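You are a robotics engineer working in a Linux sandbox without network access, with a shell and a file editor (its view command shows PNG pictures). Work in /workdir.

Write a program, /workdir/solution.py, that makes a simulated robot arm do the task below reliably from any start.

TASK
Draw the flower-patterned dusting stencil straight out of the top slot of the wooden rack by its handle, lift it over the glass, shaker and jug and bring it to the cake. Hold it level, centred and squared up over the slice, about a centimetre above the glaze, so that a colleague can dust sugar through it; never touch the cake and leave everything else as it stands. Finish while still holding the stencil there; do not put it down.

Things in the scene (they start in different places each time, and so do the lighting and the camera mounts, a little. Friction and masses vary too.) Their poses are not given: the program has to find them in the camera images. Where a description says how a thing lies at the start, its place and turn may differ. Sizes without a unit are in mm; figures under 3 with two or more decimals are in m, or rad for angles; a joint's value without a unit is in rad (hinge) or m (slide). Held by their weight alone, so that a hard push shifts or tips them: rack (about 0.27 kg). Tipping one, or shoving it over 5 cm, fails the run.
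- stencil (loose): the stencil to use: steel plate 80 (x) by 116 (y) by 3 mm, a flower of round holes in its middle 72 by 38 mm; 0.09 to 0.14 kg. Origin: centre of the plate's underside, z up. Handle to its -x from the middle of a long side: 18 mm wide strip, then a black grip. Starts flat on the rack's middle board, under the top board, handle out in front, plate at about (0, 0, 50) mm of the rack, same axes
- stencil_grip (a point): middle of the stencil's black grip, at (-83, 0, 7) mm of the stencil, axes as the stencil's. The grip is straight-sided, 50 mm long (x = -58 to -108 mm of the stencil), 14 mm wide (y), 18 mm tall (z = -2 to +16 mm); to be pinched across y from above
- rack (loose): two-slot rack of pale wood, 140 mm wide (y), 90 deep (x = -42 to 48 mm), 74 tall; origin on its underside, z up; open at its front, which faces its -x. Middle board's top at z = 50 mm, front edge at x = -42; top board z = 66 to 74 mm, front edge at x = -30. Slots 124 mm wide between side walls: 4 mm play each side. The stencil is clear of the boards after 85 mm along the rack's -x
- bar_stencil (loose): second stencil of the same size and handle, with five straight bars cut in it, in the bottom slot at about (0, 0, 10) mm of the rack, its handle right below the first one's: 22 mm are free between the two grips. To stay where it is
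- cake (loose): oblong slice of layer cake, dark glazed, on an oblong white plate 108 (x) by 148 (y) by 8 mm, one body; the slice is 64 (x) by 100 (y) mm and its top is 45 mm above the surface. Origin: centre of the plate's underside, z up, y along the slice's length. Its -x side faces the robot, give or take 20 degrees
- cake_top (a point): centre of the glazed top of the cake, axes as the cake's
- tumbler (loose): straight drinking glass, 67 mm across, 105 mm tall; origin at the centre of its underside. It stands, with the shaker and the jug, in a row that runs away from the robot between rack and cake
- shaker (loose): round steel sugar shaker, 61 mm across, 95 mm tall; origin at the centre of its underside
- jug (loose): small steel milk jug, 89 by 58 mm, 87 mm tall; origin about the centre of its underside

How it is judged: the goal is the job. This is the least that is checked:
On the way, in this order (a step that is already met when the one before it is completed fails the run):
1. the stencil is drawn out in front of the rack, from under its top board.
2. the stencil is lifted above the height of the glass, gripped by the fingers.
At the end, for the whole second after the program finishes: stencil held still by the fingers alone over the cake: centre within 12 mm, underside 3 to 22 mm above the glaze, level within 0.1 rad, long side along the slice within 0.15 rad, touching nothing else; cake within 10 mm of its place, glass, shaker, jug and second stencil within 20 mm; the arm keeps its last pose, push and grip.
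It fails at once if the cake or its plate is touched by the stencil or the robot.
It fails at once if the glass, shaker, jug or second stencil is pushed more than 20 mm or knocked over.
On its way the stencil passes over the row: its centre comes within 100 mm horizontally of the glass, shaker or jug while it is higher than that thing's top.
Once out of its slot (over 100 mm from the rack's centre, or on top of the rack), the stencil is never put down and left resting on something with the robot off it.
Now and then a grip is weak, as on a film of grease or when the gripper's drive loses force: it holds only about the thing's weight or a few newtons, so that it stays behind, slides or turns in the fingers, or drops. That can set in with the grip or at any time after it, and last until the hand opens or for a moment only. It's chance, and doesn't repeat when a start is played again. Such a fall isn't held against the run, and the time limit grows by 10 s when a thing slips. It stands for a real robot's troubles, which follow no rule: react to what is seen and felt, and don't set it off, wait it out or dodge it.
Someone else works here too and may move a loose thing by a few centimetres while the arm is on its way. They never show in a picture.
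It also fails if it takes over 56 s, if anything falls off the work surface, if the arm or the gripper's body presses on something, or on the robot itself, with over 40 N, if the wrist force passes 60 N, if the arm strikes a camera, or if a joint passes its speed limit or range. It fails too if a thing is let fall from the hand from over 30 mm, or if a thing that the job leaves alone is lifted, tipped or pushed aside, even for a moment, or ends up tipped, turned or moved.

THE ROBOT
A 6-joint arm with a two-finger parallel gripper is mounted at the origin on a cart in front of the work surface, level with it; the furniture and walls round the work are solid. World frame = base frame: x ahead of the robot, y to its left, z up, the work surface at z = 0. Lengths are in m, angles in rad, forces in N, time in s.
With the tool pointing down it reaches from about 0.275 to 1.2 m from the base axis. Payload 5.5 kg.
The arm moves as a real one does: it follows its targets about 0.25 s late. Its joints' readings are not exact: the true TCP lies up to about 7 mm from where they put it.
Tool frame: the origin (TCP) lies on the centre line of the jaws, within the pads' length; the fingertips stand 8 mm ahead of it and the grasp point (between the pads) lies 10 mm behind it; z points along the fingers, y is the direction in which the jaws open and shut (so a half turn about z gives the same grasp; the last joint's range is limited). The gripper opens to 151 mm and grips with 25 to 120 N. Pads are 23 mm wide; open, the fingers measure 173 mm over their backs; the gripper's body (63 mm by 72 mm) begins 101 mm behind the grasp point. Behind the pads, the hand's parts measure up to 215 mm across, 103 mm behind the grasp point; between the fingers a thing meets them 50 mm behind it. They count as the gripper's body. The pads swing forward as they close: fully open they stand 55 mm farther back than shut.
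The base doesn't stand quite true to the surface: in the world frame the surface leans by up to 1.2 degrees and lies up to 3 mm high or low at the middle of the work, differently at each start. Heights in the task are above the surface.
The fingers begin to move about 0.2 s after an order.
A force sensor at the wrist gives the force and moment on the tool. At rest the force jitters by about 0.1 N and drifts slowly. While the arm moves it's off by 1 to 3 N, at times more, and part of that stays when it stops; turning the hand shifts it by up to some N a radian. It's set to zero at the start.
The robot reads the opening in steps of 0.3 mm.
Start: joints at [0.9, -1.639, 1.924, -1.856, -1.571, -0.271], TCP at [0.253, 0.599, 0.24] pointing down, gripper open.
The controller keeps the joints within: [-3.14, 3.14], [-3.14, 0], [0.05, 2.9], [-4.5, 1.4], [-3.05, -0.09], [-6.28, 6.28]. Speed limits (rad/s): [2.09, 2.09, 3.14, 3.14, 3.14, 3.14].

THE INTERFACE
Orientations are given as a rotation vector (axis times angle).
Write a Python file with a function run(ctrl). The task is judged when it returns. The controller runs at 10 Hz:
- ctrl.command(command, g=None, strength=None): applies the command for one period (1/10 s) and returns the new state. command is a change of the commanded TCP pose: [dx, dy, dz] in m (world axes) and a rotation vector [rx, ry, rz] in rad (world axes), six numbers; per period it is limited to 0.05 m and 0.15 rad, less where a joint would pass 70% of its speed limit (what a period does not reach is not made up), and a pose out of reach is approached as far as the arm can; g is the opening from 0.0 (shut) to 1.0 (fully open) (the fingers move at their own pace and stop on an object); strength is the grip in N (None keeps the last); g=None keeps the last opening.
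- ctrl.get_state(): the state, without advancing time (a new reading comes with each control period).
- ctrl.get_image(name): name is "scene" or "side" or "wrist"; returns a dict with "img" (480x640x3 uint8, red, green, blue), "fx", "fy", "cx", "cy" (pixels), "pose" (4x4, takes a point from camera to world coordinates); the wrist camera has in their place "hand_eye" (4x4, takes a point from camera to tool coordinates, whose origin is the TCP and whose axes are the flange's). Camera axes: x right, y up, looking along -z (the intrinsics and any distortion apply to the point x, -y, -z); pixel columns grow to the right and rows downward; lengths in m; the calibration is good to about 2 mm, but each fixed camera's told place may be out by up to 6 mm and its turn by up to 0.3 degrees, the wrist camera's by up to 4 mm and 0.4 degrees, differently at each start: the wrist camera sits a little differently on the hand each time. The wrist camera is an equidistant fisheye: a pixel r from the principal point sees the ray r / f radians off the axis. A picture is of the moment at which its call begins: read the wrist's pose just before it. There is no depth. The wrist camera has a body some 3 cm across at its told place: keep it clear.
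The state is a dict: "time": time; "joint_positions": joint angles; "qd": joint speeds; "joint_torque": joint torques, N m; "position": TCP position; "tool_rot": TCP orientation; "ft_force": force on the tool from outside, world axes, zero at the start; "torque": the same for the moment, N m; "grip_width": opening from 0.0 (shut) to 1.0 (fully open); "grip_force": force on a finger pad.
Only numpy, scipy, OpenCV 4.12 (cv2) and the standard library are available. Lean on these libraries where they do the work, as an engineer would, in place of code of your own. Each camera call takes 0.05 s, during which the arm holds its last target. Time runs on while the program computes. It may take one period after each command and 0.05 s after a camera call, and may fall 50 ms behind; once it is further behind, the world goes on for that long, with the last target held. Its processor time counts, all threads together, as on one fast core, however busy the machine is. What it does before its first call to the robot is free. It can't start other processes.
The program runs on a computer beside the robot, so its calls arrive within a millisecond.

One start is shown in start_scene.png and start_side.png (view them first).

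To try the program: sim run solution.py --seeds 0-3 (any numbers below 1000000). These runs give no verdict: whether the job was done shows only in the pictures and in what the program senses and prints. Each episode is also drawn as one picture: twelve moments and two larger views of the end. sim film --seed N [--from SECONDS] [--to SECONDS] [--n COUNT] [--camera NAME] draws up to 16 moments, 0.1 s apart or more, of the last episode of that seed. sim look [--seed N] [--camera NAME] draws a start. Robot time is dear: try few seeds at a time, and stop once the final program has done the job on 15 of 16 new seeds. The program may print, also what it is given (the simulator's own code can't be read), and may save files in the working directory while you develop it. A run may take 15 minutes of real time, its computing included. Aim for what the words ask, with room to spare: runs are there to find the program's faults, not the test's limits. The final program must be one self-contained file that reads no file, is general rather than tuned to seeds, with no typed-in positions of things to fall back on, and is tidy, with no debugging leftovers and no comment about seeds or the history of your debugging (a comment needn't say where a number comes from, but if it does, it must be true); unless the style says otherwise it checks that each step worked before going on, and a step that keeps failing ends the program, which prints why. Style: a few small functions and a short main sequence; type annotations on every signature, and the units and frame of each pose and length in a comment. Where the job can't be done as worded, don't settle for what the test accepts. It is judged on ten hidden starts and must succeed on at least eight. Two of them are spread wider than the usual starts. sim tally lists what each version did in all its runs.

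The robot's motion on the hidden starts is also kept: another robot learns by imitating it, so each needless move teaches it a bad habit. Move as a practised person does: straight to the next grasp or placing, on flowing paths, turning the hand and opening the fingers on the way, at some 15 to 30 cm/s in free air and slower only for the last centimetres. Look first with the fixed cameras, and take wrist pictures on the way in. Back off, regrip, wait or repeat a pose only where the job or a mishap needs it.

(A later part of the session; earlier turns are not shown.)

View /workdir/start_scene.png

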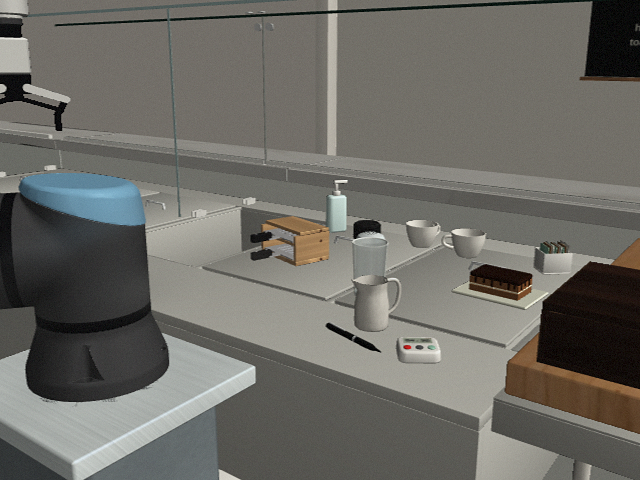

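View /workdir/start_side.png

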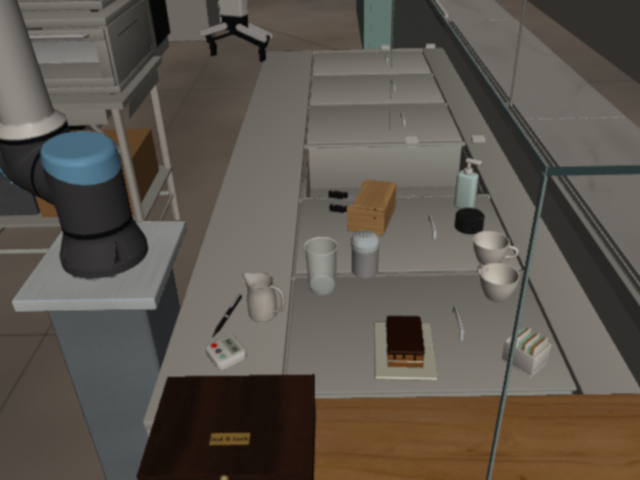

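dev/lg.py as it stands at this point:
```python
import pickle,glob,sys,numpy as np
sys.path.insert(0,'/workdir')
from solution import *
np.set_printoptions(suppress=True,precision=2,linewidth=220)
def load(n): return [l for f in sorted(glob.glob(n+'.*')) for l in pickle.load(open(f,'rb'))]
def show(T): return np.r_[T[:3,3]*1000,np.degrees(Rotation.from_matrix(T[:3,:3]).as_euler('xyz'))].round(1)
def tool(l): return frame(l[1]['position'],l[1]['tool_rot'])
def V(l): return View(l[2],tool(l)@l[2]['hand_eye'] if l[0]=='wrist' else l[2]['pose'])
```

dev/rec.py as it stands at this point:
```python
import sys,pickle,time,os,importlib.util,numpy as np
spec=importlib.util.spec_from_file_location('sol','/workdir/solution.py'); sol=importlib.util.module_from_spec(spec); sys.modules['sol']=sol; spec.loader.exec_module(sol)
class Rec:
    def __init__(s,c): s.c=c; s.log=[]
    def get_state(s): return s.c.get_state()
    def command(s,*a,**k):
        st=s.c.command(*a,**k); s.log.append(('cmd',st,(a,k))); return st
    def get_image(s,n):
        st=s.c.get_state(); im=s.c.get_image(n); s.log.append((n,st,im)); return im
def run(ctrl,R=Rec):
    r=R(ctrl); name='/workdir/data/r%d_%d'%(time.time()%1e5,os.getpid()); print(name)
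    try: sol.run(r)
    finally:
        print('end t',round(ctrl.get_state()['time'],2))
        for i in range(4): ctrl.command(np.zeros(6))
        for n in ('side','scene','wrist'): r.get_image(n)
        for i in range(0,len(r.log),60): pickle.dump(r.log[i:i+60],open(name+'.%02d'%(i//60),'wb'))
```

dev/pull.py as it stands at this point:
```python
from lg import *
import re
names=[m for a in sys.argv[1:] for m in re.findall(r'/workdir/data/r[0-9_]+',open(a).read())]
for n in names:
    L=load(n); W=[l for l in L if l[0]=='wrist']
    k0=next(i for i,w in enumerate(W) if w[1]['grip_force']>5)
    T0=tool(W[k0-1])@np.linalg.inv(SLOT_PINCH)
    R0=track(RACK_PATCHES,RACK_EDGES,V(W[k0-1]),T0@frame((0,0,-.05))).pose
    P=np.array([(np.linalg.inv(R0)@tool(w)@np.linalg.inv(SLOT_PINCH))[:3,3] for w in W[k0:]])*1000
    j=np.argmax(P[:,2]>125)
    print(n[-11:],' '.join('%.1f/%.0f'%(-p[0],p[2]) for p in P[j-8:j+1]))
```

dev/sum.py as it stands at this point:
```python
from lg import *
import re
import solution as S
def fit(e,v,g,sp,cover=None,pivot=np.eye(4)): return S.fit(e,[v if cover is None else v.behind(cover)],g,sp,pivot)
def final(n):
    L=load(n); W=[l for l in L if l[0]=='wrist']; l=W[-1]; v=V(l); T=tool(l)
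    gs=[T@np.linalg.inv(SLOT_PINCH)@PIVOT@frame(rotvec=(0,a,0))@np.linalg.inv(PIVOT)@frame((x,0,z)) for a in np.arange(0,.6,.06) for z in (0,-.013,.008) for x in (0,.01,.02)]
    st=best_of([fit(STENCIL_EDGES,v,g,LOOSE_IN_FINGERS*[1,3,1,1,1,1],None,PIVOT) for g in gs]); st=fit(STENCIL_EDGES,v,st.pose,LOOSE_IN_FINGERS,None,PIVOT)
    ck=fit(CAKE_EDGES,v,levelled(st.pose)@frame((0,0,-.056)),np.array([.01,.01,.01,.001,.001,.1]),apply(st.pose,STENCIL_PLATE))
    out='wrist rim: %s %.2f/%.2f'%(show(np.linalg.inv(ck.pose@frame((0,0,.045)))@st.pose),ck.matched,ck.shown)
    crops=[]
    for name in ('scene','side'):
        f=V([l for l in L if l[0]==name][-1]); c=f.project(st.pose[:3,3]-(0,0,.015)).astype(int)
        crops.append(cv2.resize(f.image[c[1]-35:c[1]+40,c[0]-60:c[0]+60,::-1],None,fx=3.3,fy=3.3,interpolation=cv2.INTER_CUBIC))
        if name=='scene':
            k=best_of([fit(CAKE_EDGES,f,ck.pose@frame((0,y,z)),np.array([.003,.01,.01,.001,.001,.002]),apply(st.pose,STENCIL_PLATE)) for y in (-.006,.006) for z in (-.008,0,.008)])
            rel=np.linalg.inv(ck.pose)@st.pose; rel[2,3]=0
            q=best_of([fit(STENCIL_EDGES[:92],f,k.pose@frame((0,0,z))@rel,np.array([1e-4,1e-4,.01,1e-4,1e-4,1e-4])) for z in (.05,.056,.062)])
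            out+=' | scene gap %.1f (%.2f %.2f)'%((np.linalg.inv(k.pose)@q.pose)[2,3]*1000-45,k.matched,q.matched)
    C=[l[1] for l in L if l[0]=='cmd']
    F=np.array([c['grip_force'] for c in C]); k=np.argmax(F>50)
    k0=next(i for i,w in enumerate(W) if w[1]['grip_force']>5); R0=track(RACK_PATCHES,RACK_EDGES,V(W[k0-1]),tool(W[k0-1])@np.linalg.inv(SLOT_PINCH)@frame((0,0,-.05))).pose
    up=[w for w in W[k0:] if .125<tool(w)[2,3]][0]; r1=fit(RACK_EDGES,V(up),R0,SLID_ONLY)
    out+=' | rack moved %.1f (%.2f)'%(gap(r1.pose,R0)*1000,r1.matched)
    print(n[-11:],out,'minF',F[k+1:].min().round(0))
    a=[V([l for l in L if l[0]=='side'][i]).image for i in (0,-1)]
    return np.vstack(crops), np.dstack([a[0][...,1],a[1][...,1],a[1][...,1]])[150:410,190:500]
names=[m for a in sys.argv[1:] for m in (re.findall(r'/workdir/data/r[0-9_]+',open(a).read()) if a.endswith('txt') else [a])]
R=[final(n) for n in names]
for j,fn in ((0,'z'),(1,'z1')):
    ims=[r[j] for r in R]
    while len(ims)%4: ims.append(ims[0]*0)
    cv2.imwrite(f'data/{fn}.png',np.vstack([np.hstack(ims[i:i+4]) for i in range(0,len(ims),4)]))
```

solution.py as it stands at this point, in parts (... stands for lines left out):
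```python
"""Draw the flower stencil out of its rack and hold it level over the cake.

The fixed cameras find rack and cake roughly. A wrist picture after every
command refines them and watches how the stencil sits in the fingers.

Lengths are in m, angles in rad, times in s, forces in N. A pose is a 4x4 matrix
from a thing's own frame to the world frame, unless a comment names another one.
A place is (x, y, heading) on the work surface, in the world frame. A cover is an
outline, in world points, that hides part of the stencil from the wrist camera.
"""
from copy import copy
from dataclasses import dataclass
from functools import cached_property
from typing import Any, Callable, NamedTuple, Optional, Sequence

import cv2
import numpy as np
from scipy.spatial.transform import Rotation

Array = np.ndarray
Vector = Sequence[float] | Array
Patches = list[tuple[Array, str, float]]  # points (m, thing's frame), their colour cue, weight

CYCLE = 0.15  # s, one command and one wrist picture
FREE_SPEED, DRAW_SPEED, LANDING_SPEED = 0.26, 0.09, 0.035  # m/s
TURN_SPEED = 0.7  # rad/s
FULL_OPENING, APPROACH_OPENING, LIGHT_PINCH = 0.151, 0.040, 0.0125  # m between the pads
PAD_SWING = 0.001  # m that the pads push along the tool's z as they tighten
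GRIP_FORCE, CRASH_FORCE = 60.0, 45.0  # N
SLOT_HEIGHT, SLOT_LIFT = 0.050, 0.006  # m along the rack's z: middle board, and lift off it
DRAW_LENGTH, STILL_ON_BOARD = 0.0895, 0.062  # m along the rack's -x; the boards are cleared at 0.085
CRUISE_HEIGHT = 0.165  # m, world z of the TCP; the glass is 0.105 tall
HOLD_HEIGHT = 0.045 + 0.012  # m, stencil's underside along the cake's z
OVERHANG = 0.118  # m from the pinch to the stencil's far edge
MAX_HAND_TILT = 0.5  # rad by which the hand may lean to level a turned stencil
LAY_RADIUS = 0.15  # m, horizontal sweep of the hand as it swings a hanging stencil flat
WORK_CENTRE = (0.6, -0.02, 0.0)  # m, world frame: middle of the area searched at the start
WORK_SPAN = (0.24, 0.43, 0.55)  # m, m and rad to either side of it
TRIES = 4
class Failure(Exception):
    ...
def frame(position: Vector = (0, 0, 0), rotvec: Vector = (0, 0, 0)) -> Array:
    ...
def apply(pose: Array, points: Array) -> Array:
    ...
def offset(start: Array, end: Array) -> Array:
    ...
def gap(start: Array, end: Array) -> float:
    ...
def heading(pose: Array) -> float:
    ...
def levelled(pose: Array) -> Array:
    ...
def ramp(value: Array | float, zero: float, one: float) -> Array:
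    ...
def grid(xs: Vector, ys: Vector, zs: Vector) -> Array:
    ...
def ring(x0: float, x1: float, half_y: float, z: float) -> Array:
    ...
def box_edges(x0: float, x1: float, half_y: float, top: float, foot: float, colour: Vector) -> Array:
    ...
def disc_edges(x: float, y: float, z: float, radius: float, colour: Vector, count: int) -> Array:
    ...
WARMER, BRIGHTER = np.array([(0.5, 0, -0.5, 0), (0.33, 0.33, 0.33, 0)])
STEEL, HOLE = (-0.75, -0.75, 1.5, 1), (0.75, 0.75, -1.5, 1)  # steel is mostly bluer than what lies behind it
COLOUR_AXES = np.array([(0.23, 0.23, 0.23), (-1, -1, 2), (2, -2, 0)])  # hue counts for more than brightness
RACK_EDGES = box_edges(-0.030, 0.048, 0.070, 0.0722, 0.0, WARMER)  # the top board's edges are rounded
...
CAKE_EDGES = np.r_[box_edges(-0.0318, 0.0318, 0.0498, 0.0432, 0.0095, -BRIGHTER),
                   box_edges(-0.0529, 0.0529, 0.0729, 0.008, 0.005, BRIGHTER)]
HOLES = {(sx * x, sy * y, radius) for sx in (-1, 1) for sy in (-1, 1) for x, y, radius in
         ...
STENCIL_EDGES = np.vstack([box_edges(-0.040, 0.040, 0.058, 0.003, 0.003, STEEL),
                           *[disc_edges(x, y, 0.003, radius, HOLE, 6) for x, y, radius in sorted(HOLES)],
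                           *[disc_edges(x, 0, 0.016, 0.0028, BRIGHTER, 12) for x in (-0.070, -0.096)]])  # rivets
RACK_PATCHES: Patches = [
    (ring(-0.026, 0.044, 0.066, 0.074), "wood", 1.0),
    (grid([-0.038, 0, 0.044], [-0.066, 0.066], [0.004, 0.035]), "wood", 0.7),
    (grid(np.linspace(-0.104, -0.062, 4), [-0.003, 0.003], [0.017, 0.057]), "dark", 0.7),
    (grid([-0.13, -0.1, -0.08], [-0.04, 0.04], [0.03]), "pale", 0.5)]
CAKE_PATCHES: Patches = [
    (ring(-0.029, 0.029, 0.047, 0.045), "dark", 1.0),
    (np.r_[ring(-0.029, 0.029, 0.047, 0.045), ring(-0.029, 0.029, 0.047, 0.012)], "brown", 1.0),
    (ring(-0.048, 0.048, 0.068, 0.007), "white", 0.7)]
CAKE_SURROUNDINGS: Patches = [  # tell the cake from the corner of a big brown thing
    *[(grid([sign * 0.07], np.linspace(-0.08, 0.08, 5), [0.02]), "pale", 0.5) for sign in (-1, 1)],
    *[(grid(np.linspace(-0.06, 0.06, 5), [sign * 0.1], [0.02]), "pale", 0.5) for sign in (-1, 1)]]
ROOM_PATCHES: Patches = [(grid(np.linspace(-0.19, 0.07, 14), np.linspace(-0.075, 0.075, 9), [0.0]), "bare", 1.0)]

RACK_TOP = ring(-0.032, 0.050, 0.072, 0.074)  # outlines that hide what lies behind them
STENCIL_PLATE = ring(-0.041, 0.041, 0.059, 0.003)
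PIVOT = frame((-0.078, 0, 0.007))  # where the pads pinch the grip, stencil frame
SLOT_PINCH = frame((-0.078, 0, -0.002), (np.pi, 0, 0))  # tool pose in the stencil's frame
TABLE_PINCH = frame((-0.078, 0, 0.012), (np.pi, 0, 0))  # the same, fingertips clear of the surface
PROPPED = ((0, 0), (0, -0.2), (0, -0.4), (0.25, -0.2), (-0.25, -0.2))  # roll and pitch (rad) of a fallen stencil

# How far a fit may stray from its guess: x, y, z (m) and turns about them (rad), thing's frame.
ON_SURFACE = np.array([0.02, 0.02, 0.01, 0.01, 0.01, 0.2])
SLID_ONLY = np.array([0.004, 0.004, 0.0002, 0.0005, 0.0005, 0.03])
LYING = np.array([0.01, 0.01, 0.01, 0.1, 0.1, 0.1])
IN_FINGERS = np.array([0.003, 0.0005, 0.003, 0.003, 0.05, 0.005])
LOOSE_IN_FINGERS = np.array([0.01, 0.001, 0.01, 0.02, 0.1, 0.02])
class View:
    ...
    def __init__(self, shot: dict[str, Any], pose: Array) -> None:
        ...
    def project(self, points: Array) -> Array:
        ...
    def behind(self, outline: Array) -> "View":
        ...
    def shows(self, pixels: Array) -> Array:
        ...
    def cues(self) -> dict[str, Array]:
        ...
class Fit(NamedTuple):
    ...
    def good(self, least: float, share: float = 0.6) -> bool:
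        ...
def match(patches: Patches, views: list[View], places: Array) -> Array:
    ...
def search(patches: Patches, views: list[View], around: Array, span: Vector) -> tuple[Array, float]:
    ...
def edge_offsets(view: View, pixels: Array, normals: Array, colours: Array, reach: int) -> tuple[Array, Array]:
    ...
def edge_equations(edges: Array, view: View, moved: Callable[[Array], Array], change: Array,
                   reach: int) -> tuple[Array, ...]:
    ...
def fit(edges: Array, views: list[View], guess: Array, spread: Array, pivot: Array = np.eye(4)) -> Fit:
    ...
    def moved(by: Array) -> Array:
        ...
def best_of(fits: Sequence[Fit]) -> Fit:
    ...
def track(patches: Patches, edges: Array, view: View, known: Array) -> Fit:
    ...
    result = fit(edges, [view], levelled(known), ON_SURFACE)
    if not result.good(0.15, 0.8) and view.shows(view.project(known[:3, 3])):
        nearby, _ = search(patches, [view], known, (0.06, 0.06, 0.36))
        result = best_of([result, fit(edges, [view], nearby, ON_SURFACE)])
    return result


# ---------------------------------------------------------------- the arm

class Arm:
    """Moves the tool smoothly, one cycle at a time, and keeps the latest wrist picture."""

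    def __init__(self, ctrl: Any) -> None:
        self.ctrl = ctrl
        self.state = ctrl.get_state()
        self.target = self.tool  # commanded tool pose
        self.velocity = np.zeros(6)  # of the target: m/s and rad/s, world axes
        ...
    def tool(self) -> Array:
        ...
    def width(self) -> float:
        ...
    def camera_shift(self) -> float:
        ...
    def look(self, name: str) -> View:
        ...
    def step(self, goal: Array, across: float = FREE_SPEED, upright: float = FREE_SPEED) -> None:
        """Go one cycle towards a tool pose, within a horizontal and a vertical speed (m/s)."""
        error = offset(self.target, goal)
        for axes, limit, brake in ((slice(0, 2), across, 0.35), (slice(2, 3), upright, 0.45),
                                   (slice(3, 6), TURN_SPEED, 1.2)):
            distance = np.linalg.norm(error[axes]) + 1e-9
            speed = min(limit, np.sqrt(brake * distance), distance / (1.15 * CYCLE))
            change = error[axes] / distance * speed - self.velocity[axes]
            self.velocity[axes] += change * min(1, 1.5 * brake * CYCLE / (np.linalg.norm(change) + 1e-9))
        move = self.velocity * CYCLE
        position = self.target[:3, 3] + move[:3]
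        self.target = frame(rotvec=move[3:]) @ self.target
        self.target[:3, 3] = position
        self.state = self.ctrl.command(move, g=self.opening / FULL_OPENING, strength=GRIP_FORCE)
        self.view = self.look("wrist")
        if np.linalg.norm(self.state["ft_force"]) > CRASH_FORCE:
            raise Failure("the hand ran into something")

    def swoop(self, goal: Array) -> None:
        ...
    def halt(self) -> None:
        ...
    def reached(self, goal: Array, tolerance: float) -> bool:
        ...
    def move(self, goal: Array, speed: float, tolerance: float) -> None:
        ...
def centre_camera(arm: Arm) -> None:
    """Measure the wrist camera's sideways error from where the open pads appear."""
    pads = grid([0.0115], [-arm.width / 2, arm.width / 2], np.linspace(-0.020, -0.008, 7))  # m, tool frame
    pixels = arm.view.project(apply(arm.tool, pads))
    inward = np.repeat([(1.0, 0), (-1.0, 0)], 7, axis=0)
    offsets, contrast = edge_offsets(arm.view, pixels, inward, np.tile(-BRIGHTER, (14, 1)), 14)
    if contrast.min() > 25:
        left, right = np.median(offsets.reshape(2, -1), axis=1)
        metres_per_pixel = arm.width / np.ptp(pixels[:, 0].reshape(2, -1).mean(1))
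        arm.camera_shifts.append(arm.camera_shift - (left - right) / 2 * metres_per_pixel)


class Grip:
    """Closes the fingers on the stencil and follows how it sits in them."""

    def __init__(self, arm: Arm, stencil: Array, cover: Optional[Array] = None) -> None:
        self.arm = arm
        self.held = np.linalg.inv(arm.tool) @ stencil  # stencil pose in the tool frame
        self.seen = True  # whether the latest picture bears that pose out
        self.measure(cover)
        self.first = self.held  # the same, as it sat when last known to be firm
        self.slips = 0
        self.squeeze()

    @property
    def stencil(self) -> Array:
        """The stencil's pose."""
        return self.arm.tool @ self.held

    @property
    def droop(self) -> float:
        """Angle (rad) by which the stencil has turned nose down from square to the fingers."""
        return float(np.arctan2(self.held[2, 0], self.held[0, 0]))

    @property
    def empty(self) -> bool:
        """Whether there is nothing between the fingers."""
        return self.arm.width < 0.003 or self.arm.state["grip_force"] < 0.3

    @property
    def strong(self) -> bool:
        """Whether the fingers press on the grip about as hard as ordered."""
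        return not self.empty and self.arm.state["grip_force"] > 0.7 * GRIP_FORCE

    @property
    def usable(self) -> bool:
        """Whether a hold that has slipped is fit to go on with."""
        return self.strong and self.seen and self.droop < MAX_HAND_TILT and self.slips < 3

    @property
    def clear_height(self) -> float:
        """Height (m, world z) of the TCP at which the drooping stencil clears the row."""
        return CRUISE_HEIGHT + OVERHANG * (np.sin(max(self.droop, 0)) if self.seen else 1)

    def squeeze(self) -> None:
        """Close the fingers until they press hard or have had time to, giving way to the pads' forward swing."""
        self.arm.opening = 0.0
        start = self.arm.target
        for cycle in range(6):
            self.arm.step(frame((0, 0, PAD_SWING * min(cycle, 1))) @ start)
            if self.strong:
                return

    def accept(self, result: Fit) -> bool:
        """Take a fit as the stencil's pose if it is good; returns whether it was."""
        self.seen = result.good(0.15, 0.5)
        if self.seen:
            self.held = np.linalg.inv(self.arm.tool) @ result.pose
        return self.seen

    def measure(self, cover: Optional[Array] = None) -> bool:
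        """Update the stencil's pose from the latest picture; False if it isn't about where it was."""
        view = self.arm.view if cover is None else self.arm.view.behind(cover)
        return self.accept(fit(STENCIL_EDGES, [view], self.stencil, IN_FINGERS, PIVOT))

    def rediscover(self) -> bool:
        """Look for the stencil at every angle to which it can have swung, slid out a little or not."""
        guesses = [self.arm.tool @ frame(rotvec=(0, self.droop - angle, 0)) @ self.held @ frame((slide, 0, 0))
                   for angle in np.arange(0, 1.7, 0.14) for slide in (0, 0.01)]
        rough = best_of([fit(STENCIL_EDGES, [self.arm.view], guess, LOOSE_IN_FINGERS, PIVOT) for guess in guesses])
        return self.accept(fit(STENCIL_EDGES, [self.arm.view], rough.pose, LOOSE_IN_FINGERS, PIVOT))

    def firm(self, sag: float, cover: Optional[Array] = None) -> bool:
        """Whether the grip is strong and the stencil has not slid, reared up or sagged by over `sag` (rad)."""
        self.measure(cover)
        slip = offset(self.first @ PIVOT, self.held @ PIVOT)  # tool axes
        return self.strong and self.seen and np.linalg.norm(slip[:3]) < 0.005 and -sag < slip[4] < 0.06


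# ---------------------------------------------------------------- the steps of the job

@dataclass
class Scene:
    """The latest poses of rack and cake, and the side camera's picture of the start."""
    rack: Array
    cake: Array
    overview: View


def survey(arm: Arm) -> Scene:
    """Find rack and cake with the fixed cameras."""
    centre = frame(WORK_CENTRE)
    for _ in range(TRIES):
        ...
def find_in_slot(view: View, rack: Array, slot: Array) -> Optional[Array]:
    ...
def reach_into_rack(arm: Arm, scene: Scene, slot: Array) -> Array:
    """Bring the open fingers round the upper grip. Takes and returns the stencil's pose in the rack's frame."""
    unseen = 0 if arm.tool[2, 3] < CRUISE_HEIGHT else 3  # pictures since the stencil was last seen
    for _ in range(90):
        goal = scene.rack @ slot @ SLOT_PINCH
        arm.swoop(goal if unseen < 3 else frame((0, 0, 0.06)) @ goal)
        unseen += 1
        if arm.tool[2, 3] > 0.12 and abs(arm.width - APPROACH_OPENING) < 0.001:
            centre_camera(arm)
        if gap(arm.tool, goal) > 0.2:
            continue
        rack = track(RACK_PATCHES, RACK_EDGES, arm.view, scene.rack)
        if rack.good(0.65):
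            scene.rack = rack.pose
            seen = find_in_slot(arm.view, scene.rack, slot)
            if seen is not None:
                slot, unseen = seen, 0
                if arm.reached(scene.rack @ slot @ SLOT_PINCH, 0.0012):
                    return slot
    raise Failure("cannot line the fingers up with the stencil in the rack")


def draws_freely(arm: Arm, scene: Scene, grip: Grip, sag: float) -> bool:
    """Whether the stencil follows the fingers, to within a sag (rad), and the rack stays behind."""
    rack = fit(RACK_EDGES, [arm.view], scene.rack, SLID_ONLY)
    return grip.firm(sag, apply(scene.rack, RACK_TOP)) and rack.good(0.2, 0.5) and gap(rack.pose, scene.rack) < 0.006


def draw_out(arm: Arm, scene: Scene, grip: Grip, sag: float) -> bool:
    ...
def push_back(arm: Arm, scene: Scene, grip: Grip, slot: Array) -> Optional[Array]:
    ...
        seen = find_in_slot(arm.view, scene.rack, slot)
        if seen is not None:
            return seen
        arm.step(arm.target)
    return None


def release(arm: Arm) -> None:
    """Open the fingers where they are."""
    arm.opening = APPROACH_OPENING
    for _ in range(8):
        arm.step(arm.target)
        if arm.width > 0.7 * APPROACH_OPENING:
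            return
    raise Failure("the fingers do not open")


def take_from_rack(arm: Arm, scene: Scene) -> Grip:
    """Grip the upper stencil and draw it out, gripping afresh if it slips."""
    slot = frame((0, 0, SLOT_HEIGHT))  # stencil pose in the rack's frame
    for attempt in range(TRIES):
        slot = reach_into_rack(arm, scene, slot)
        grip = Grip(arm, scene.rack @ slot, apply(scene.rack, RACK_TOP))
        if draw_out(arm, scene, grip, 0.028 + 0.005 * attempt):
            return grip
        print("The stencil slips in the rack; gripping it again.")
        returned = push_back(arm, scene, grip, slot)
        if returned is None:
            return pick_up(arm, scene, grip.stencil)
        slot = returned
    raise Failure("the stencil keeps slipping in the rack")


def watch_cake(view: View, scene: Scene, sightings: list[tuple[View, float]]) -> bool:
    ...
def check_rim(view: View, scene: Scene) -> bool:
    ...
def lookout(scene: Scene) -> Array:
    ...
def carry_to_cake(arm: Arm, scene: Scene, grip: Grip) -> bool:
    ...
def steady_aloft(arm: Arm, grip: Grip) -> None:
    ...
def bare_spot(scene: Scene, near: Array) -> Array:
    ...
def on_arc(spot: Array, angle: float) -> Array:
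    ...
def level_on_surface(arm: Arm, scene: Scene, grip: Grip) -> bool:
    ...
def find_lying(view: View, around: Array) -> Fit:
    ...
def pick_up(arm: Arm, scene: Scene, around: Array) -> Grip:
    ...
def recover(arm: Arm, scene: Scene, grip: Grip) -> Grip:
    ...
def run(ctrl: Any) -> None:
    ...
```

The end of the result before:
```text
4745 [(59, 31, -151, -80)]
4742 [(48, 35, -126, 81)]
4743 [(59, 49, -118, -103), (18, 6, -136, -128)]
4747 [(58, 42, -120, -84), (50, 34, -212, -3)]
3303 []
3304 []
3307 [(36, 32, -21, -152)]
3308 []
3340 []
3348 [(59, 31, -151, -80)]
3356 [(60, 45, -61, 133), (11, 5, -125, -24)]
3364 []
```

```bash
cd /workdir && cat > dev/feet2.py <<'E'
from lg import *
import re,time
names=[m for a in sys.argv[1:] for m in re.findall(r'/workdir/data/r[0-9_]+',open(a).read())]
axis=np.arange(-.28,0,.001); ys=np.arange(-.16,.16,.001)
for n in names:
    L=load(n); W=[l for l in L if l[0]=='wrist']
    k0=next(i for i,w in enumerate(W) if w[1]['grip_force']>5)
    T0=tool(W[k0-1])@np.linalg.inv(SLOT_PINCH)
    R0=track(RACK_PATCHES,RACK_EDGES,V(W[k0-1]),T0@frame((0,0,-.05))).pose
    vs=[V(w) for w in W[:k0] if gap(tool(w),T0@SLOT_PINCH)<.2]
    G=[cv2.GaussianBlur(cv2.remap(v.image[...,1],v.project(apply(R0,grid(axis,ys,[.001]))).reshape(len(ys),-1,2).astype(np.float32),None,cv2.INTER_LINEAR),(0,0),1.2) for v in vs]
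    for name,meth,dp,p1,p2 in (('G',cv2.HOUGH_GRADIENT,1,18,14),('G2',cv2.HOUGH_GRADIENT,1.5,18,25),('A',cv2.HOUGH_GRADIENT_ALT,1,40,.5),('A2',cv2.HOUGH_GRADIENT_ALT,1,40,.7)):
        F=[];t=time.time()
        for g in G:
            c=cv2.HoughCircles(g,meth,dp,40,param1=p1,param2=p2,minRadius=27,maxRadius=33)
            if c is not None: F+=list(c[0,:,:2]+(-280,-160))
        t=(time.time()-t)/len(G); F=np.array(F).reshape(-1,2); out=[]
        while len(F):
            D=np.linalg.norm(F[:,None]-F,axis=2); k=(D<3).sum(1).argmax(); out.append((int((D[k]<3).sum()),*map(int,F[D[k]<3].mean(0).round()))); F=F[D[k]>10]
        print(n[-4:],name,round(t*1e3,1),out[:6],len(out))
E
python3 dev/feet2.py data/b.txt data/a.txt | sort -s -k2,2
```

```text
4745 A 1.9 [(5, -151, -80), (1, -196, -36)] 2
4742 A 2.5 [(3, -125, 81), (1, -166, 83), (1, -154, 24), (1, -230, -95), (1, -189, 126)] 5
4743 A 1.9 [(11, -117, -102), (1, -238, -18), (1, -161, -143)] 3
4747 A 1.7 [(7, -120, -83), (6, -215, -5), (1, -208, -137)] 3
3303 A 1.8 [(1, -248, 74)] 1
3304 A 1.7 [] 0
3307 A 2.1 [] 0
3308 A 2.2 [(1, -231, 68)] 1
3340 A 1.7 [] 0
3348 A 1.5 [(5, -151, -80), (1, -196, -36)] 2
3356 A 1.9 [(11, -62, 133), (2, -126, 118)] 2
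3364 A 1.8 [(1, -260, 18), (1, -241, -4)] 2
4745 A2 2.4 [(5, -151, -80)] 1
4742 A2 2.2 [(2, -125, 81), (1, -166, 83), (1, -230, -95), (1, -189, 126)] 4
4743 A2 1.8 [(10, -117, -102)] 1
4747 A2 1.7 [(7, -120, -83), (4, -214, -5)] 2
3303 A2 1.8 [(1, -248, 74)] 1
3304 A2 1.6 [] 0
3307 A2 2.3 [] 0
3308 A2 1.8 [] 0
3340 A2 1.7 [] 0
3348 A2 2.1 [(5, -151, -80)] 1
3356 A2 1.8 [(10, -62, 133), (1, -122, 116)] 2
3364 A2 1.6 [] 0
4745 G 1.0 [(6, -149, -79), (4, -224, 63), (1, -170, -144), (1, -176, -126), (1, -188, -118), (1, -176, -108)] 8
4742 G 0.8 [(10, -125, 82), (3, -220, 75), (2, -184, 124), (2, -221, -92), (1, -162, 56), (1, -164, 76)] 11
4743 G 1.0 [(12, -117, -103), (4, -234, 67), (3, -163, -144), (1, -122, -150), (1, -136, -142), (1, -146, -132)] 7
4747 G 0.7 [(15, -120, -82), (13, -214, -4), (4, -227, 73), (3, -228, -97), (2, -172, -125), (2, -156, -120)] 12
3303 G 0.8 [(3, -241, 72), (3, -234, -100), (1, -200, -58), (1, -190, -78), (1, -180, -94), (1, -166, -114)] 6
3304 G 0.8 [(3, -234, 72), (1, -252, -6), (1, -152, 82), (1, -140, 74), (1, -244, 78)] 5
3307 G 0.8 [(15, -21, -152), (4, -205, -99), (3, -207, 67), (1, -194, -30), (1, -184, -46), (1, -144, 74)] 12
3308 G 0.8 [(4, -230, 68), (1, -244, 72), (1, -232, -104)] 3
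3340 G 0.8 [(4, -232, 70), (1, -244, 76), (1, -246, -116), (1, -236, -110)] 4
3348 G 0.5 [(6, -149, -79), (4, -224, 63), (1, -170, -144), (1, -176, -126), (1, -188, -118), (1, -176, -108)] 8
3356 G 0.6 [(13, -61, 132), (3, -228, 65), (1, -66, 116), (1, -72, 134), (1, -78, 156), (1, -138, -88)] 8
3364 G 0.5 [(4, -218, 66), (1, -242, -4), (1, -164, -64), (1, -240, 80), (1, -238, 70), (1, -228, 68)] 9
4745 G2 0.8 [(7, -150, -80), (3, -224, 64), (1, -161, -120), (1, -176, -135), (1, -240, 31), (1, -173, -117)] 12
4742 G2 0.7 [(12, -125, 82), (3, -188, 126), (3, -219, 74), (1, -162, 54), (1, -164, 66), (1, -167, 78)] 10
4743 G2 0.6 [(14, -117, -103), (3, -237, 68), (3, -162, -146), (1, -117, -146), (1, -125, -153), (1, -135, -141)] 9
4747 G2 0.6 [(15, -121, -83), (8, -210, -3), (4, -228, 74), (2, -172, -126), (2, -157, -120), (2, -228, -96)] 16
3303 G2 0.6 [(4, -238, 74), (3, -233, -101), (1, -200, -57), (1, -189, -78), (1, -179, -93), (1, -171, -105)] 7
3304 G2 0.6 [(5, -236, 72), (2, -132, 70), (1, -245, -11), (1, -204, 39), (1, -197, 16), (1, -153, 82)] 8
3307 G2 0.6 [(17, -21, -152), (4, -205, -98), (3, -208, 67), (1, -240, 55), (1, -228, 30), (1, -204, -12)] 14
3308 G2 0.7 [(3, -231, 68), (1, -153, -92), (1, -239, 76), (1, -132, -78), (1, -218, -116), (1, -225, -104)] 7
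3340 G2 0.6 [(5, -233, 70), (2, -229, -103), (1, -243, 72), (1, -246, -116), (1, -72, 51), (1, -129, 61)] 6
3348 G2 0.4 [(7, -150, -80), (3, -224, 64), (1, -161, -120), (1, -176, -135), (1, -240, 31), (1, -173, -117)] 12
3356 G2 0.5 [(11, -61, 133), (3, -233, 67), (2, -126, 117), (1, -65, 117), (1, -69, 126), (1, -75, 142)] 12
3364 G2 0.5 [(4, -218, 67), (1, -243, -5), (1, -180, -60), (1, -242, 81), (1, -240, 70), (1, -225, -105)] 7
```

```bash
cd /workdir && cp solution.py dev/sol_v_straight.py && python3 - <<'E'
s=open('solution.py').read()
def rep(a,b):
    global s
    assert s.count(a)==1,(s.count(a),a)
    s=s.replace(a,b)
rep('''refines them and watches how the stencil sits in the fingers.
''' if False else '''command refines them and watches how the stencil sits in the fingers.
''','''command refines them, finds what stands in front of the rack, and watches how
the stencil sits in the fingers.
''')
rep("from dataclasses import dataclass\n","from dataclasses import dataclass, field\n")
rep('''DRAW_LENGTH, STILL_ON_BOARD = 0.0895, 0.062  # m along the rack's -x; the boards are cleared at 0.085
CRUISE_HEIGHT = 0.165  # m, world z of the TCP; the glass is 0.105 tall
''','''DRAW_LENGTH, STILL_ON_BOARD = 0.089, 0.062  # m along the rack's -x; the boards are cleared at 0.085
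DRAW_PROGRESS = np.array([0.1, 0.25, 0.4, 0.55, 0.7, 0.84, 0.95, 1])  # share of the pull after each cycle
FOOT_RADIUS, ROW_RADIUS, ROW_HEIGHT = 0.030, 0.0335, 0.105  # m; glass, shaker and jug as upright cylinders
CRUISE_HEIGHT = 0.165  # m, world z of the TCP
''')
rep('''PIVOT = frame((-0.078''','''BULK = np.r_[STENCIL_PLATE, ring(-0.108, -0.058, 0.007, -0.002), ring(-0.098, -0.058, 0.04, 0.035)]  # with the fingers
PIVOT = frame((-0.078''')
rep('''

# ---------------------------------------------------------------- the arm
''','''

def find_feet(views: list[View], rack: Array) -> Array:
    """Centres (m, rack frame) of the round feet in front of the rack.

    Each edge on a 1 mm map of the surface votes for a centre on its darker side.
    """
    xs, ys = np.arange(-0.28, 0, 0.001), np.arange(-0.16, 0.16, 0.001)
    surface = grid(xs, ys, [0.001]).reshape(len(ys), len(xs), 3)
    world, votes = apply(rack, surface).astype(np.float32), np.zeros(surface.shape[:2])
    for view in views:
        flat = cv2.remap(view.image[..., 1], view.project(world), None, cv2.INTER_LINEAR)
        flat = cv2.GaussianBlur(flat.astype(np.float32), (0, 0), 1.3)
        along_x, along_y = (cv2.Sobel(flat, -1, *axis, scale=8).astype(np.int16) for axis in ((1, 0), (0, 1)))
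        on_edge = cv2.Canny(along_x, along_y, 80, 140, L2gradient=True) > 0
        brighter = np.c_[along_y[on_edge], along_x[on_edge]].astype(float)
        centres = np.argwhere(on_edge) - FOOT_RADIUS / 0.001 * brighter / np.linalg.norm(brighter, axis=1)[:, None]
        votes += np.histogramdd(centres + 0.5, votes.shape, [(0, size) for size in votes.shape])[0] / len(views)
    votes = cv2.GaussianBlur(votes, (0, 0), 1.5)
    return surface[(votes > 1) & (votes == cv2.dilate(votes, np.ones((41, 41))))]


# ---------------------------------------------------------------- the arm
''')
rep('''            self.velocity[axes] += change * min(1, 1.5 * brake * CYCLE / (np.linalg.norm(change) + 1e-9))
        move =''','''            self.velocity[axes] += change * min(1, 1.5 * brake * CYCLE / (np.linalg.norm(change) + 1e-9))
        self.advance()

    def glide(self, waypoint: Array) -> None:
        """Go all the way to a nearby tool pose in one cycle."""
        self.velocity = offset(self.target, waypoint) / CYCLE
        self.advance()

    def advance(self) -> None:
        """Move the target on at its velocity for one cycle, then take a wrist picture."""
        move =''')
rep('''    """The latest poses of rack and cake, and the side camera's picture of the start."""
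    rack: Array
    cake: Array
    overview: View
''','''    """The latest poses of rack and cake, and pictures of their surroundings."""
    rack: Array
    cake: Array
    overview: View  # the side camera's, of the start
    approach: list[View] = field(default_factory=list)  # the wrist camera's, on the way to the rack
''')
rep('''            continue
        rack = track(''','''            continue
        if arm.tool[2, 3] > 0.07:
            scene.approach.append(arm.view)
        rack = track(''')
a=s.index('def draws_freely'); b=s.index('def release')
s=s[:a]+'''def exit_path(slot: Array, turn: float, tilt: float) -> Array:
    """Stencil poses, one to a cycle, from a pose in the slot to clear of the boards; all in the rack's frame.

    As the slot gives room, the handle swings aside by `turn` and up by `tilt` (rad). A tilt is then
    taken out again by raising the far edge.
    """
    length = DRAW_LENGTH + 0.015 * max(abs(turn), tilt)
    shares = 1 - (1 - DRAW_PROGRESS) * (1 + slot[0, 3] / length)
    stages = [(share * length, 0.0, share ** 2 * turn, share ** 2 * tilt) for share in shares]
    stages += [(length, 0.17 * share * tilt, turn, (1 - share) * tilt) for share in (0.2, 0.5, 0.8, 1) if tilt]
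    mouth, far_edge = -0.042, 0.040  # m along the rack's x and the stencil's x
    return np.array([frame((mouth, 0, SLOT_HEIGHT + SLOT_LIFT + rise), (0, 0, yaw))
                     @ frame((far_edge - mouth - drawn, 0, 0), (0, pitch, 0)) @ frame((-far_edge, 0, 0))
                     for drawn, rise, yaw, pitch in stages])


def plan_exit(scene: Scene, slot: Array) -> Array:
    """Tool poses of the pull: straight, or with a swerve if the glass, shaker or jug stands close to its way."""
    feet = find_feet(scene.approach[-12::2], scene.rack)

    def clearance(turn: float, tilt: float) -> float:
        points = np.vstack([apply(pose, BULK) for pose in exit_path(slot, turn, tilt)])
        beside = cdist(points[:, :2], feet[:, :2]) - ROW_RADIUS
        return float(np.maximum(beside, points[:, 2:] - ROW_HEIGHT).min(initial=WANTED_CLEARANCE))

    def cost(swerve: tuple[float, float]) -> float:
        return float(np.linalg.norm([WANTED_CLEARANCE - clearance(*swerve), *np.multiply((0.07, 0.04), swerve)]))

    swerve = min(SWERVES, key=cost) if clearance(0, 0) < WANTED_CLEARANCE else (0, 0)
    if any(swerve):
        print("Something stands close in front of the rack; easing the stencil past it.")
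    return scene.rack @ exit_path(slot, *swerve) @ SLOT_PINCH


def draws_freely(arm: Arm, scene: Scene, grip: Grip, sag: float) -> bool:
    """Whether the stencil follows the fingers, to within a sag (rad), and the rack stays behind."""
    rack = fit(RACK_EDGES, [arm.view], scene.rack, SLID_ONLY)
    return grip.firm(sag, apply(scene.rack, RACK_TOP)) and rack.good(0.2, 0.5) and gap(rack.pose, scene.rack) < 0.006


def draw_out(arm: Arm, scene: Scene, grip: Grip, path: Array, sag: float) -> bool:
    """Ease the stencil off its board and pull it out along tool poses; False if it slips while still over the board."""
    start, ahead = arm.tool, list(path)
    lifted = frame((0, 0, SLOT_LIFT - PAD_SWING)) @ arm.target
    for _ in range(30):
        if not draws_freely(arm, scene, grip, sag) and gap(start, arm.tool) < STILL_ON_BOARD:
            return False
        if not ahead:
            return True
        if len(ahead) < len(path) or arm.reached(lifted, 0.003):
            arm.glide(ahead.pop(0))
        else:
            arm.step(lifted)
    raise Failure("the arm cannot draw the stencil out")


def push_back(arm: Arm, scene: Scene, grip: Grip, path: Array, slot: Array) -> Optional[Array]:
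    """Return a slipping stencil to its slot, back along the pull's tool poses, and let go.

    Takes and returns its pose in the rack's frame; returns None if it has fallen out.
    """
    arm.halt()
    for _ in range(20):
        slid = offset(grip.first @ PIVOT, grip.held @ PIVOT)[0]  # m along the tool's x
        goal = scene.rack @ slot @ frame((-slid, 0, SLOT_LIFT / 2)) @ SLOT_PINCH
        if arm.reached(goal, 0.002) or arm.width < 0.003:
            break
        passed = [pose for pose in path[2:len(DRAW_PROGRESS)] if gap(pose, goal) < gap(arm.target, goal) - 0.001]
        if passed:
            arm.glide(passed[-1])
        else:
            arm.step(goal, DRAW_SPEED)
        grip.measure(apply(scene.rack, RACK_TOP))
    release(arm)
    for _ in range(3):  # it may still be rocking
        seen = find_in_slot(arm.view, scene.rack, slot)
        if seen is not None:
            return seen
        arm.step(arm.target)
    return None


'''+s[b:]
rep('''        if draw_out(arm, scene, grip, 0.028''','''        path = plan_exit(scene, slot)
        if draw_out(arm, scene, grip, path, 0.028''')
rep("push_back(arm, scene, grip, slot)","push_back(arm, scene, grip, path, slot)")
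rep("from scipy.spatial.transform","from scipy.spatial.distance import cdist\nfrom scipy.spatial.transform")
rep('''CRUISE_HEIGHT = 0.165''','''WANTED_CLEARANCE = 0.020  # m from them during the pull; the jug's handle needs some of it
SWERVES = [(0.05 * side, tilt) for side in range(-5, 6) for tilt in (0, 0.2, 0.4)]  # rad: handle aside and up
CRUISE_HEIGHT = 0.165''')
open('solution.py','w').write(s)
E
awk 'length>120' solution.py
cat > dev/plan.py <<'E'
from lg import *
import re,time,solution as S
names=[m for a in sys.argv[1:] for m in re.findall(r'/workdir/data/r[0-9_]+',open(a).read())]
for n in names:
    L=load(n); W=[l for l in L if l[0]=='wrist']
    k0=next(i for i,w in enumerate(W) if w[1]['grip_force']>5)
    T0=tool(W[k0-1])@np.linalg.inv(SLOT_PINCH)
    R0=track(RACK_PATCHES,RACK_EDGES,V(W[k0-1]),T0@frame((0,0,-.05))).pose
    vs=[V(w) for w in W[:k0] if gap(tool(w),T0@SLOT_PINCH)<.2 and tool(w)[2,3]>.07]
    sc=Scene(R0,R0,None,vs); t=time.time(); p=plan_exit(sc,frame((0,0,.05))); t=time.time()-t
    feet=find_feet(vs[-12::2],R0); P=np.linalg.inv(R0)@p@np.linalg.inv(SLOT_PINCH)
    def cl(P):
        pts=np.vstack([apply(q,BULK) for q in P]); return np.maximum(cdist(pts[:,:2],feet[:,:2])-ROW_RADIUS,pts[:,2:]-ROW_HEIGHT).min(initial=.1)*1e3
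    print(n[-4:],len(vs),'%.0f ms'%(t*1e3),(feet[:,:2]*1e3).round().tolist(),show(P[7]),'clear %.1f -> %.1f'%(cl(exit_path(frame(),0,0)),cl(P)))
E
python3 dev/plan.py data/b.txt data/a.txt
python3 - <<'E'
import sys; sys.path.insert(0,'dev')
from lg import *
# slot clearances along interpolated paths
e=np.r_[grid(np.linspace(-.04,.04,161),[-.058,.058],[0,.003]),grid([.04],np.linspace(-.058,.058,20),[0,.003])]
for sw in ((0,0),(.25,0),(.25,.4),(0,.4),(.15,.2)):
    P=[frame((0,0,.056))]+list(exit_path(frame(),*sw)); side=top=bot=1;fr=1
    for a,b in zip(P,P[1:]):
        a,b=a@SLOT_PINCH,b@SLOT_PINCH; o=offset(a,b)
        for u in np.linspace(0,1,6):
            T=frame(rotvec=o[3:]*u)@a; T[:3,3]=a[:3,3]+o[:3]*u; p=apply(T@np.linalg.inv(SLOT_PINCH),e)
            i=(p[:,0]>-.042)&(p[:,2]<.074)
            if i.any(): side=min(side,.062-np.abs(p[i,1]).max()); bot=min(bot,p[i,2].min()-.05)
            top=min(top,np.maximum(-.03-p[:,0],np.maximum(.066-p[:,2],p[:,2]-.074)).min())
    print(sw,np.round(np.array([side,top,bot])*1e3,1),show(P[8]))
E
```

```text
Something stands close in front of the rack; easing the stencil past it.
4745 10 61 ms [[-151.0, -80.0]] [-91.    9.9  56.    0.    0.  -11.5] clear -3.8 -> 6.3
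Something stands close in front of the rack; easing the stencil past it.
4742 10 47 ms [[-126.0, 82.0]] [-90.7  -7.4  56.    0.    0.    8.6] clear -10.5 -> -2.1
Something stands close in front of the rack; easing the stencil past it.
4743 11 44 ms [[-118.0, -103.0]] [-89.7   2.4  56.    0.    0.   -2.9] clear 10.6 -> 13.2
Something stands close in front of the rack; easing the stencil past it.
4747 11 45 ms [[-120.0, -83.0], [-212.0, -4.0]] [-90.2   9.8  63.9   0.   11.5 -11.5] clear -18.5 -> -2.1
3303 11 30 ms [] [-89.   0.  56.  -0.   0.  -0.] clear 100.0 -> 100.0
3304 11 33 ms [] [-89.  -0.  56.  -0.   0.  -0.] clear 100.0 -> 100.0
3307 11 31 ms [[-21.0, -152.0]] [-89.  -0.  56.   0.   0.  -0.] clear 59.5 -> 59.5
3308 10 27 ms [] [-89.   0.  56.   0.   0.   0.] clear 100.0 -> 100.0
3340 11 34 ms [] [-89.   0.  56.  -0.   0.   0.] clear 100.0 -> 100.0
Something stands close in front of the rack; easing the stencil past it.
3348 10 32 ms [[-151.0, -80.0]] [-91.    9.9  56.    0.    0.  -11.5] clear -3.8 -> 6.3
3356 11 32 ms [[-62.0, 133.0]] [-89.   0.  56.  -0.   0.   0.] clear 40.5 -> 40.5
3364 11 31 ms [] [-89.  -0.  56.  -0.   0.  -0.] clear 100.0 -> 100.0
(0, 0) [4. 7. 6.] [-89.   0.  56.   0.   0.   0.]
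(0.25, 0) [1.8 7.  6. ] [-91.2 -12.6  56.    0.    0.   14.3]
(0.25, 0.4) [1.9 3.7 5.9] [-90.3 -12.3  71.6   0.   22.9  14.3]
(0, 0.4) [4.  4.3 6. ] [-91.8   0.   71.6   0.   22.9   0. ]
(0.15, 0.2) [2.6 5.3 6. ] [-90.7  -7.4  63.9  -0.   11.5   8.6]
```

```bash
cd /workdir && python3 - <<'E'
s=open('solution.py').read()
a='''        return float(np.linalg.norm([WANTED_CLEARANCE - clearance(*swerve), *np.multiply((0.07, 0.04), swerve)]))
'''
b='''        room = clearance(*swerve)
        touching = max(0.003 - room, 0)
        return float(np.linalg.norm([WANTED_CLEARANCE - room + 3 * touching, *np.multiply((0.08, 0.04), swerve)]))
'''
assert a in s
open('solution.py','w').write(s.replace(a,b))
E
python3 dev/plan.py data/b.txt
python3 - <<'E'
s=open('/workdir/dev/sum.py').read()
s=s.replace("""    return np.vstack(crops), np.dstack([a[0][...,1],a[1][...,1],a[1][...,1]])[150:410,190:500]""",
"""    b=[V([l for l in L if l[0]=='scene'][i]) for i in (0,-1)]; c=b[0].project((R0[:3,3]+ck.pose[:3,3])/2-(.04,0,-.04)).astype(int); c=np.clip(c,(155,90),(485,390))
    o=lambda p,q:np.dstack([p[...,1],q[...,1],q[...,1]])
    return np.vstack(crops), cv2.resize(np.vstack([o(*a)[150:410,190:500],o(b[0].image,b[1].image)[c[1]-90:c[1]+90,c[0]-155:c[0]+155]]),None,fx=1.6,fy=1.6,interpolation=cv2.INTER_CUBIC)""")
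open('/workdir/dev/sum.py','w').write(s)
E
rm -f data/r24699_474[35]*; sim run dev/rec.py --seeds 105,202,246,269 > data/c.txt 2>&1; grep -v drawn data/c.txt; python3 dev/sum.py data/c.txt; python3 dev/pull.py data/c.txt; python3 dev/plan.py data/c.txt
```

View /workdir/data/z1.png

```text
Something stands close in front of the rack; easing the stencil past it.
4745 10 51 ms [[-151.0, -80.0]] [-90.7   7.4  56.    0.    0.   -8.6] clear -3.8 -> 3.3
Something stands close in front of the rack; easing the stencil past it.
4742 10 39 ms [[-126.0, 82.0]] [-91.2 -12.6  56.    0.    0.   14.3] clear -10.5 -> 0.5
Something stands close in front of the rack; easing the stencil past it.
4743 11 49 ms [[-118.0, -103.0]] [-89.7   2.4  56.    0.    0.   -2.9] clear 10.6 -> 13.2
Something stands close in front of the rack; easing the stencil past it.
4747 11 52 ms [[-120.0, -83.0], [-212.0, -4.0]] [-90.4  12.4  63.9   0.   11.5 -14.3] clear -18.5 -> -0.3
seed 105: ran (11.99 s, 0.14 s of it while the program computed)
  peaks (forces smoothed over 0.04 s; joint_speed as a share of its limit): {'wrist_N': 2.65, 'joint_speed': 0.27}
  printed:
    /workdir/data/r25162_5129
    Something stands close in front of the rack; easing the stencil past it.
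    Holding the stencil over the cake.
    end t 10.14
seed 202: ran (12.36 s, 0.21 s of it while the program computed)
  peaks (forces smoothed over 0.04 s; joint_speed as a share of its limit): {'wrist_N': 4.31, 'joint_speed': 0.26}
  printed:
    /workdir/data/r25162_5133
    Something stands close in front of the rack; easing the stencil past it.
    Holding the stencil over the cake.
    end t 10.44
seed 246: ran (14.33 s, 0.08 s of it while the program computed)
  peaks (forces smoothed over 0.04 s; joint_speed as a share of its limit): {'wrist_N': 2.49, 'joint_speed': 0.3}
  printed:
    /workdir/data/r25162_5135
    Something stands close in front of the rack; easing the stencil past it.
    The stencil slips in the rack; gripping it again.
    Something stands close in front of the rack; easing the stencil past it.
    Holding the stencil over the cake.
    end t 12.48
seed 269: ran (13.13 s, 0.08 s of it while the program computed)
  peaks (forces smoothed over 0.04 s; joint_speed as a share of its limit): {'wrist_N': 3.81, 'joint_speed': 0.33}
  printed:
    /workdir/data/r25162_5132
    Something stands close in front of the rack; easing the stencil past it.
    Holding the stencil over the cake.
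    end t 11.28
4 run
r25162_5129 wrist rim: [ 0.2  0.1 11.1  0.2  0.2 -0. ] 0.31/0.31 | scene gap 10.5 (0.63 0.75) | rack moved 0.2 (0.47) minF 61.0
r25162_5133 wrist rim: [-0.2 -0.2 12.  -0.  -0.1  0.1] 0.35/0.35 | scene gap 9.8 (0.74 0.61) | rack moved 1.0 (0.44) minF 60.0
r25162_5135 wrist rim: [ 0.  -0.1 11.   0.2 -0.   0. ] 0.31/0.31 | scene gap 9.0 (0.71 0.67) | rack moved 0.9 (0.41) minF 0.0
r25162_5132 wrist rim: [ 0.2  0.5  9.5  0.4 -0.3  0.1] 0.43/0.46 | scene gap 6.9 (0.43 0.79) | rack moved 0.9 (0.41) minF 60.0
r25162_5129 41.2/56 54.4/56 67.0/56 78.1/56 85.6/56 89.1/64 89.9/83 90.0/106 90.9/125
r25162_5133 77.7/61 85.0/63 88.6/66 90.1/72 90.7/79 91.2/85 91.3/97 91.0/115 91.6/132
r25162_5135 42.2/56 55.4/56 68.0/56 78.9/56 86.3/56 89.6/64 90.3/83 90.3/107 90.0/128
r25162_5132 41.4/56 54.8/56 67.6/56 78.6/56 86.0/56 89.5/64 90.6/83 90.7/107 88.6/127
Something stands close in front of the rack; easing the stencil past it.
5129 10 51 ms [[-151.0, -80.0]] [-90.7   7.4  56.    0.    0.   -8.6] clear -3.8 -> 3.3
Something stands close in front of the rack; easing the stencil past it.
5133 11 47 ms [[-120.0, -83.0], [-212.0, -4.0]] [-90.4  12.4  63.9   0.   11.5 -14.3] clear -18.5 -> -0.3
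Something stands close in front of the rack; easing the stencil past it.
5135 10 43 ms [[-101.0, -84.0]] [-91.2  12.6  56.    0.    0.  -14.3] clear -8.4 -> -4.2
Something stands close in front of the rack; easing the stencil past it.
5132 10 38 ms [[-126.0, 82.0]] [-91.2 -12.6  56.    0.    0.   14.3] clear -10.5 -> 0.5
```

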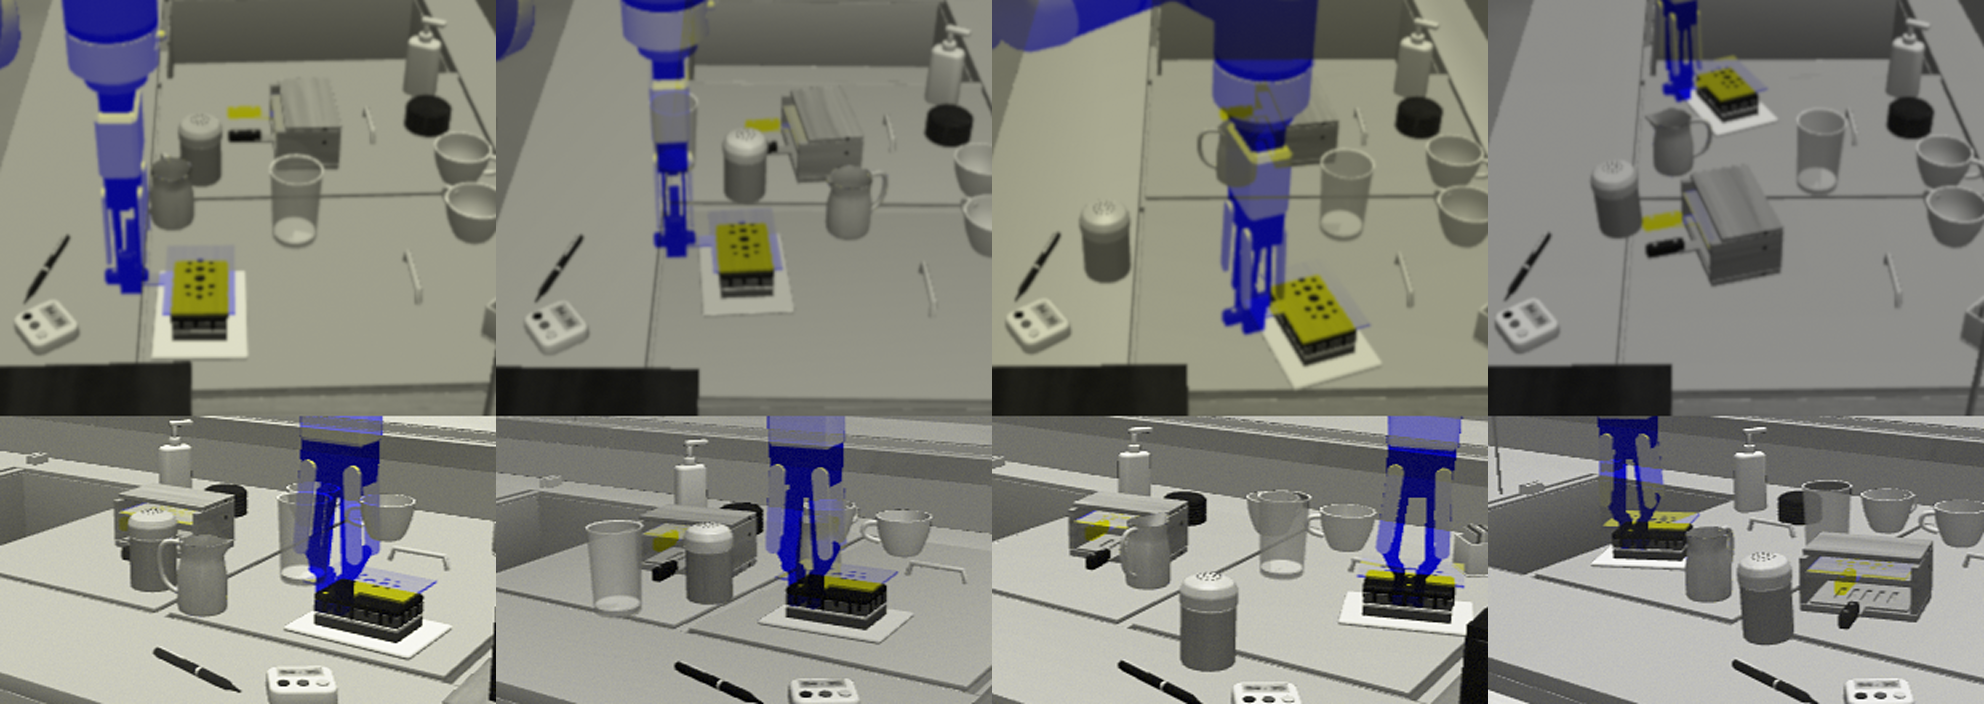

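```bash
cd /workdir && cat dev/emu.py dev/e_slot.py dev/e_out.py dev/e_brief.py
```

```text
import sys; sys.path.insert(0,'/workdir/dev')
import rec
def make(trigger,width,cycles,z=0):
    class R(rec.Rec):
        n=0; left=None
        def command(s,c,g=None,strength=None):
            st=s.c.get_state()
            if g==0 and s.left is None and st['position'][2]>z:
                s.n+=1
                if s.n>=trigger: s.left=cycles; print('emulated loosening at',round(st['time'],2),st['position'].round(3))
            if s.left:
                if g>0: s.left=0
                else: s.left-=1; g=width/151
            return super().command(c,g=g,strength=strength)
    return lambda ctrl: rec.run(ctrl,R)
import sys; sys.path.insert(0,'/workdir/dev')
import emu
run=emu.make(4,14.2,999,0)
import sys; sys.path.insert(0,'/workdir/dev')
import emu
run=emu.make(8,20,3,0)
import sys; sys.path.insert(0,'/workdir/dev')
import emu
run=emu.make(3,13.8,3,.11)
```

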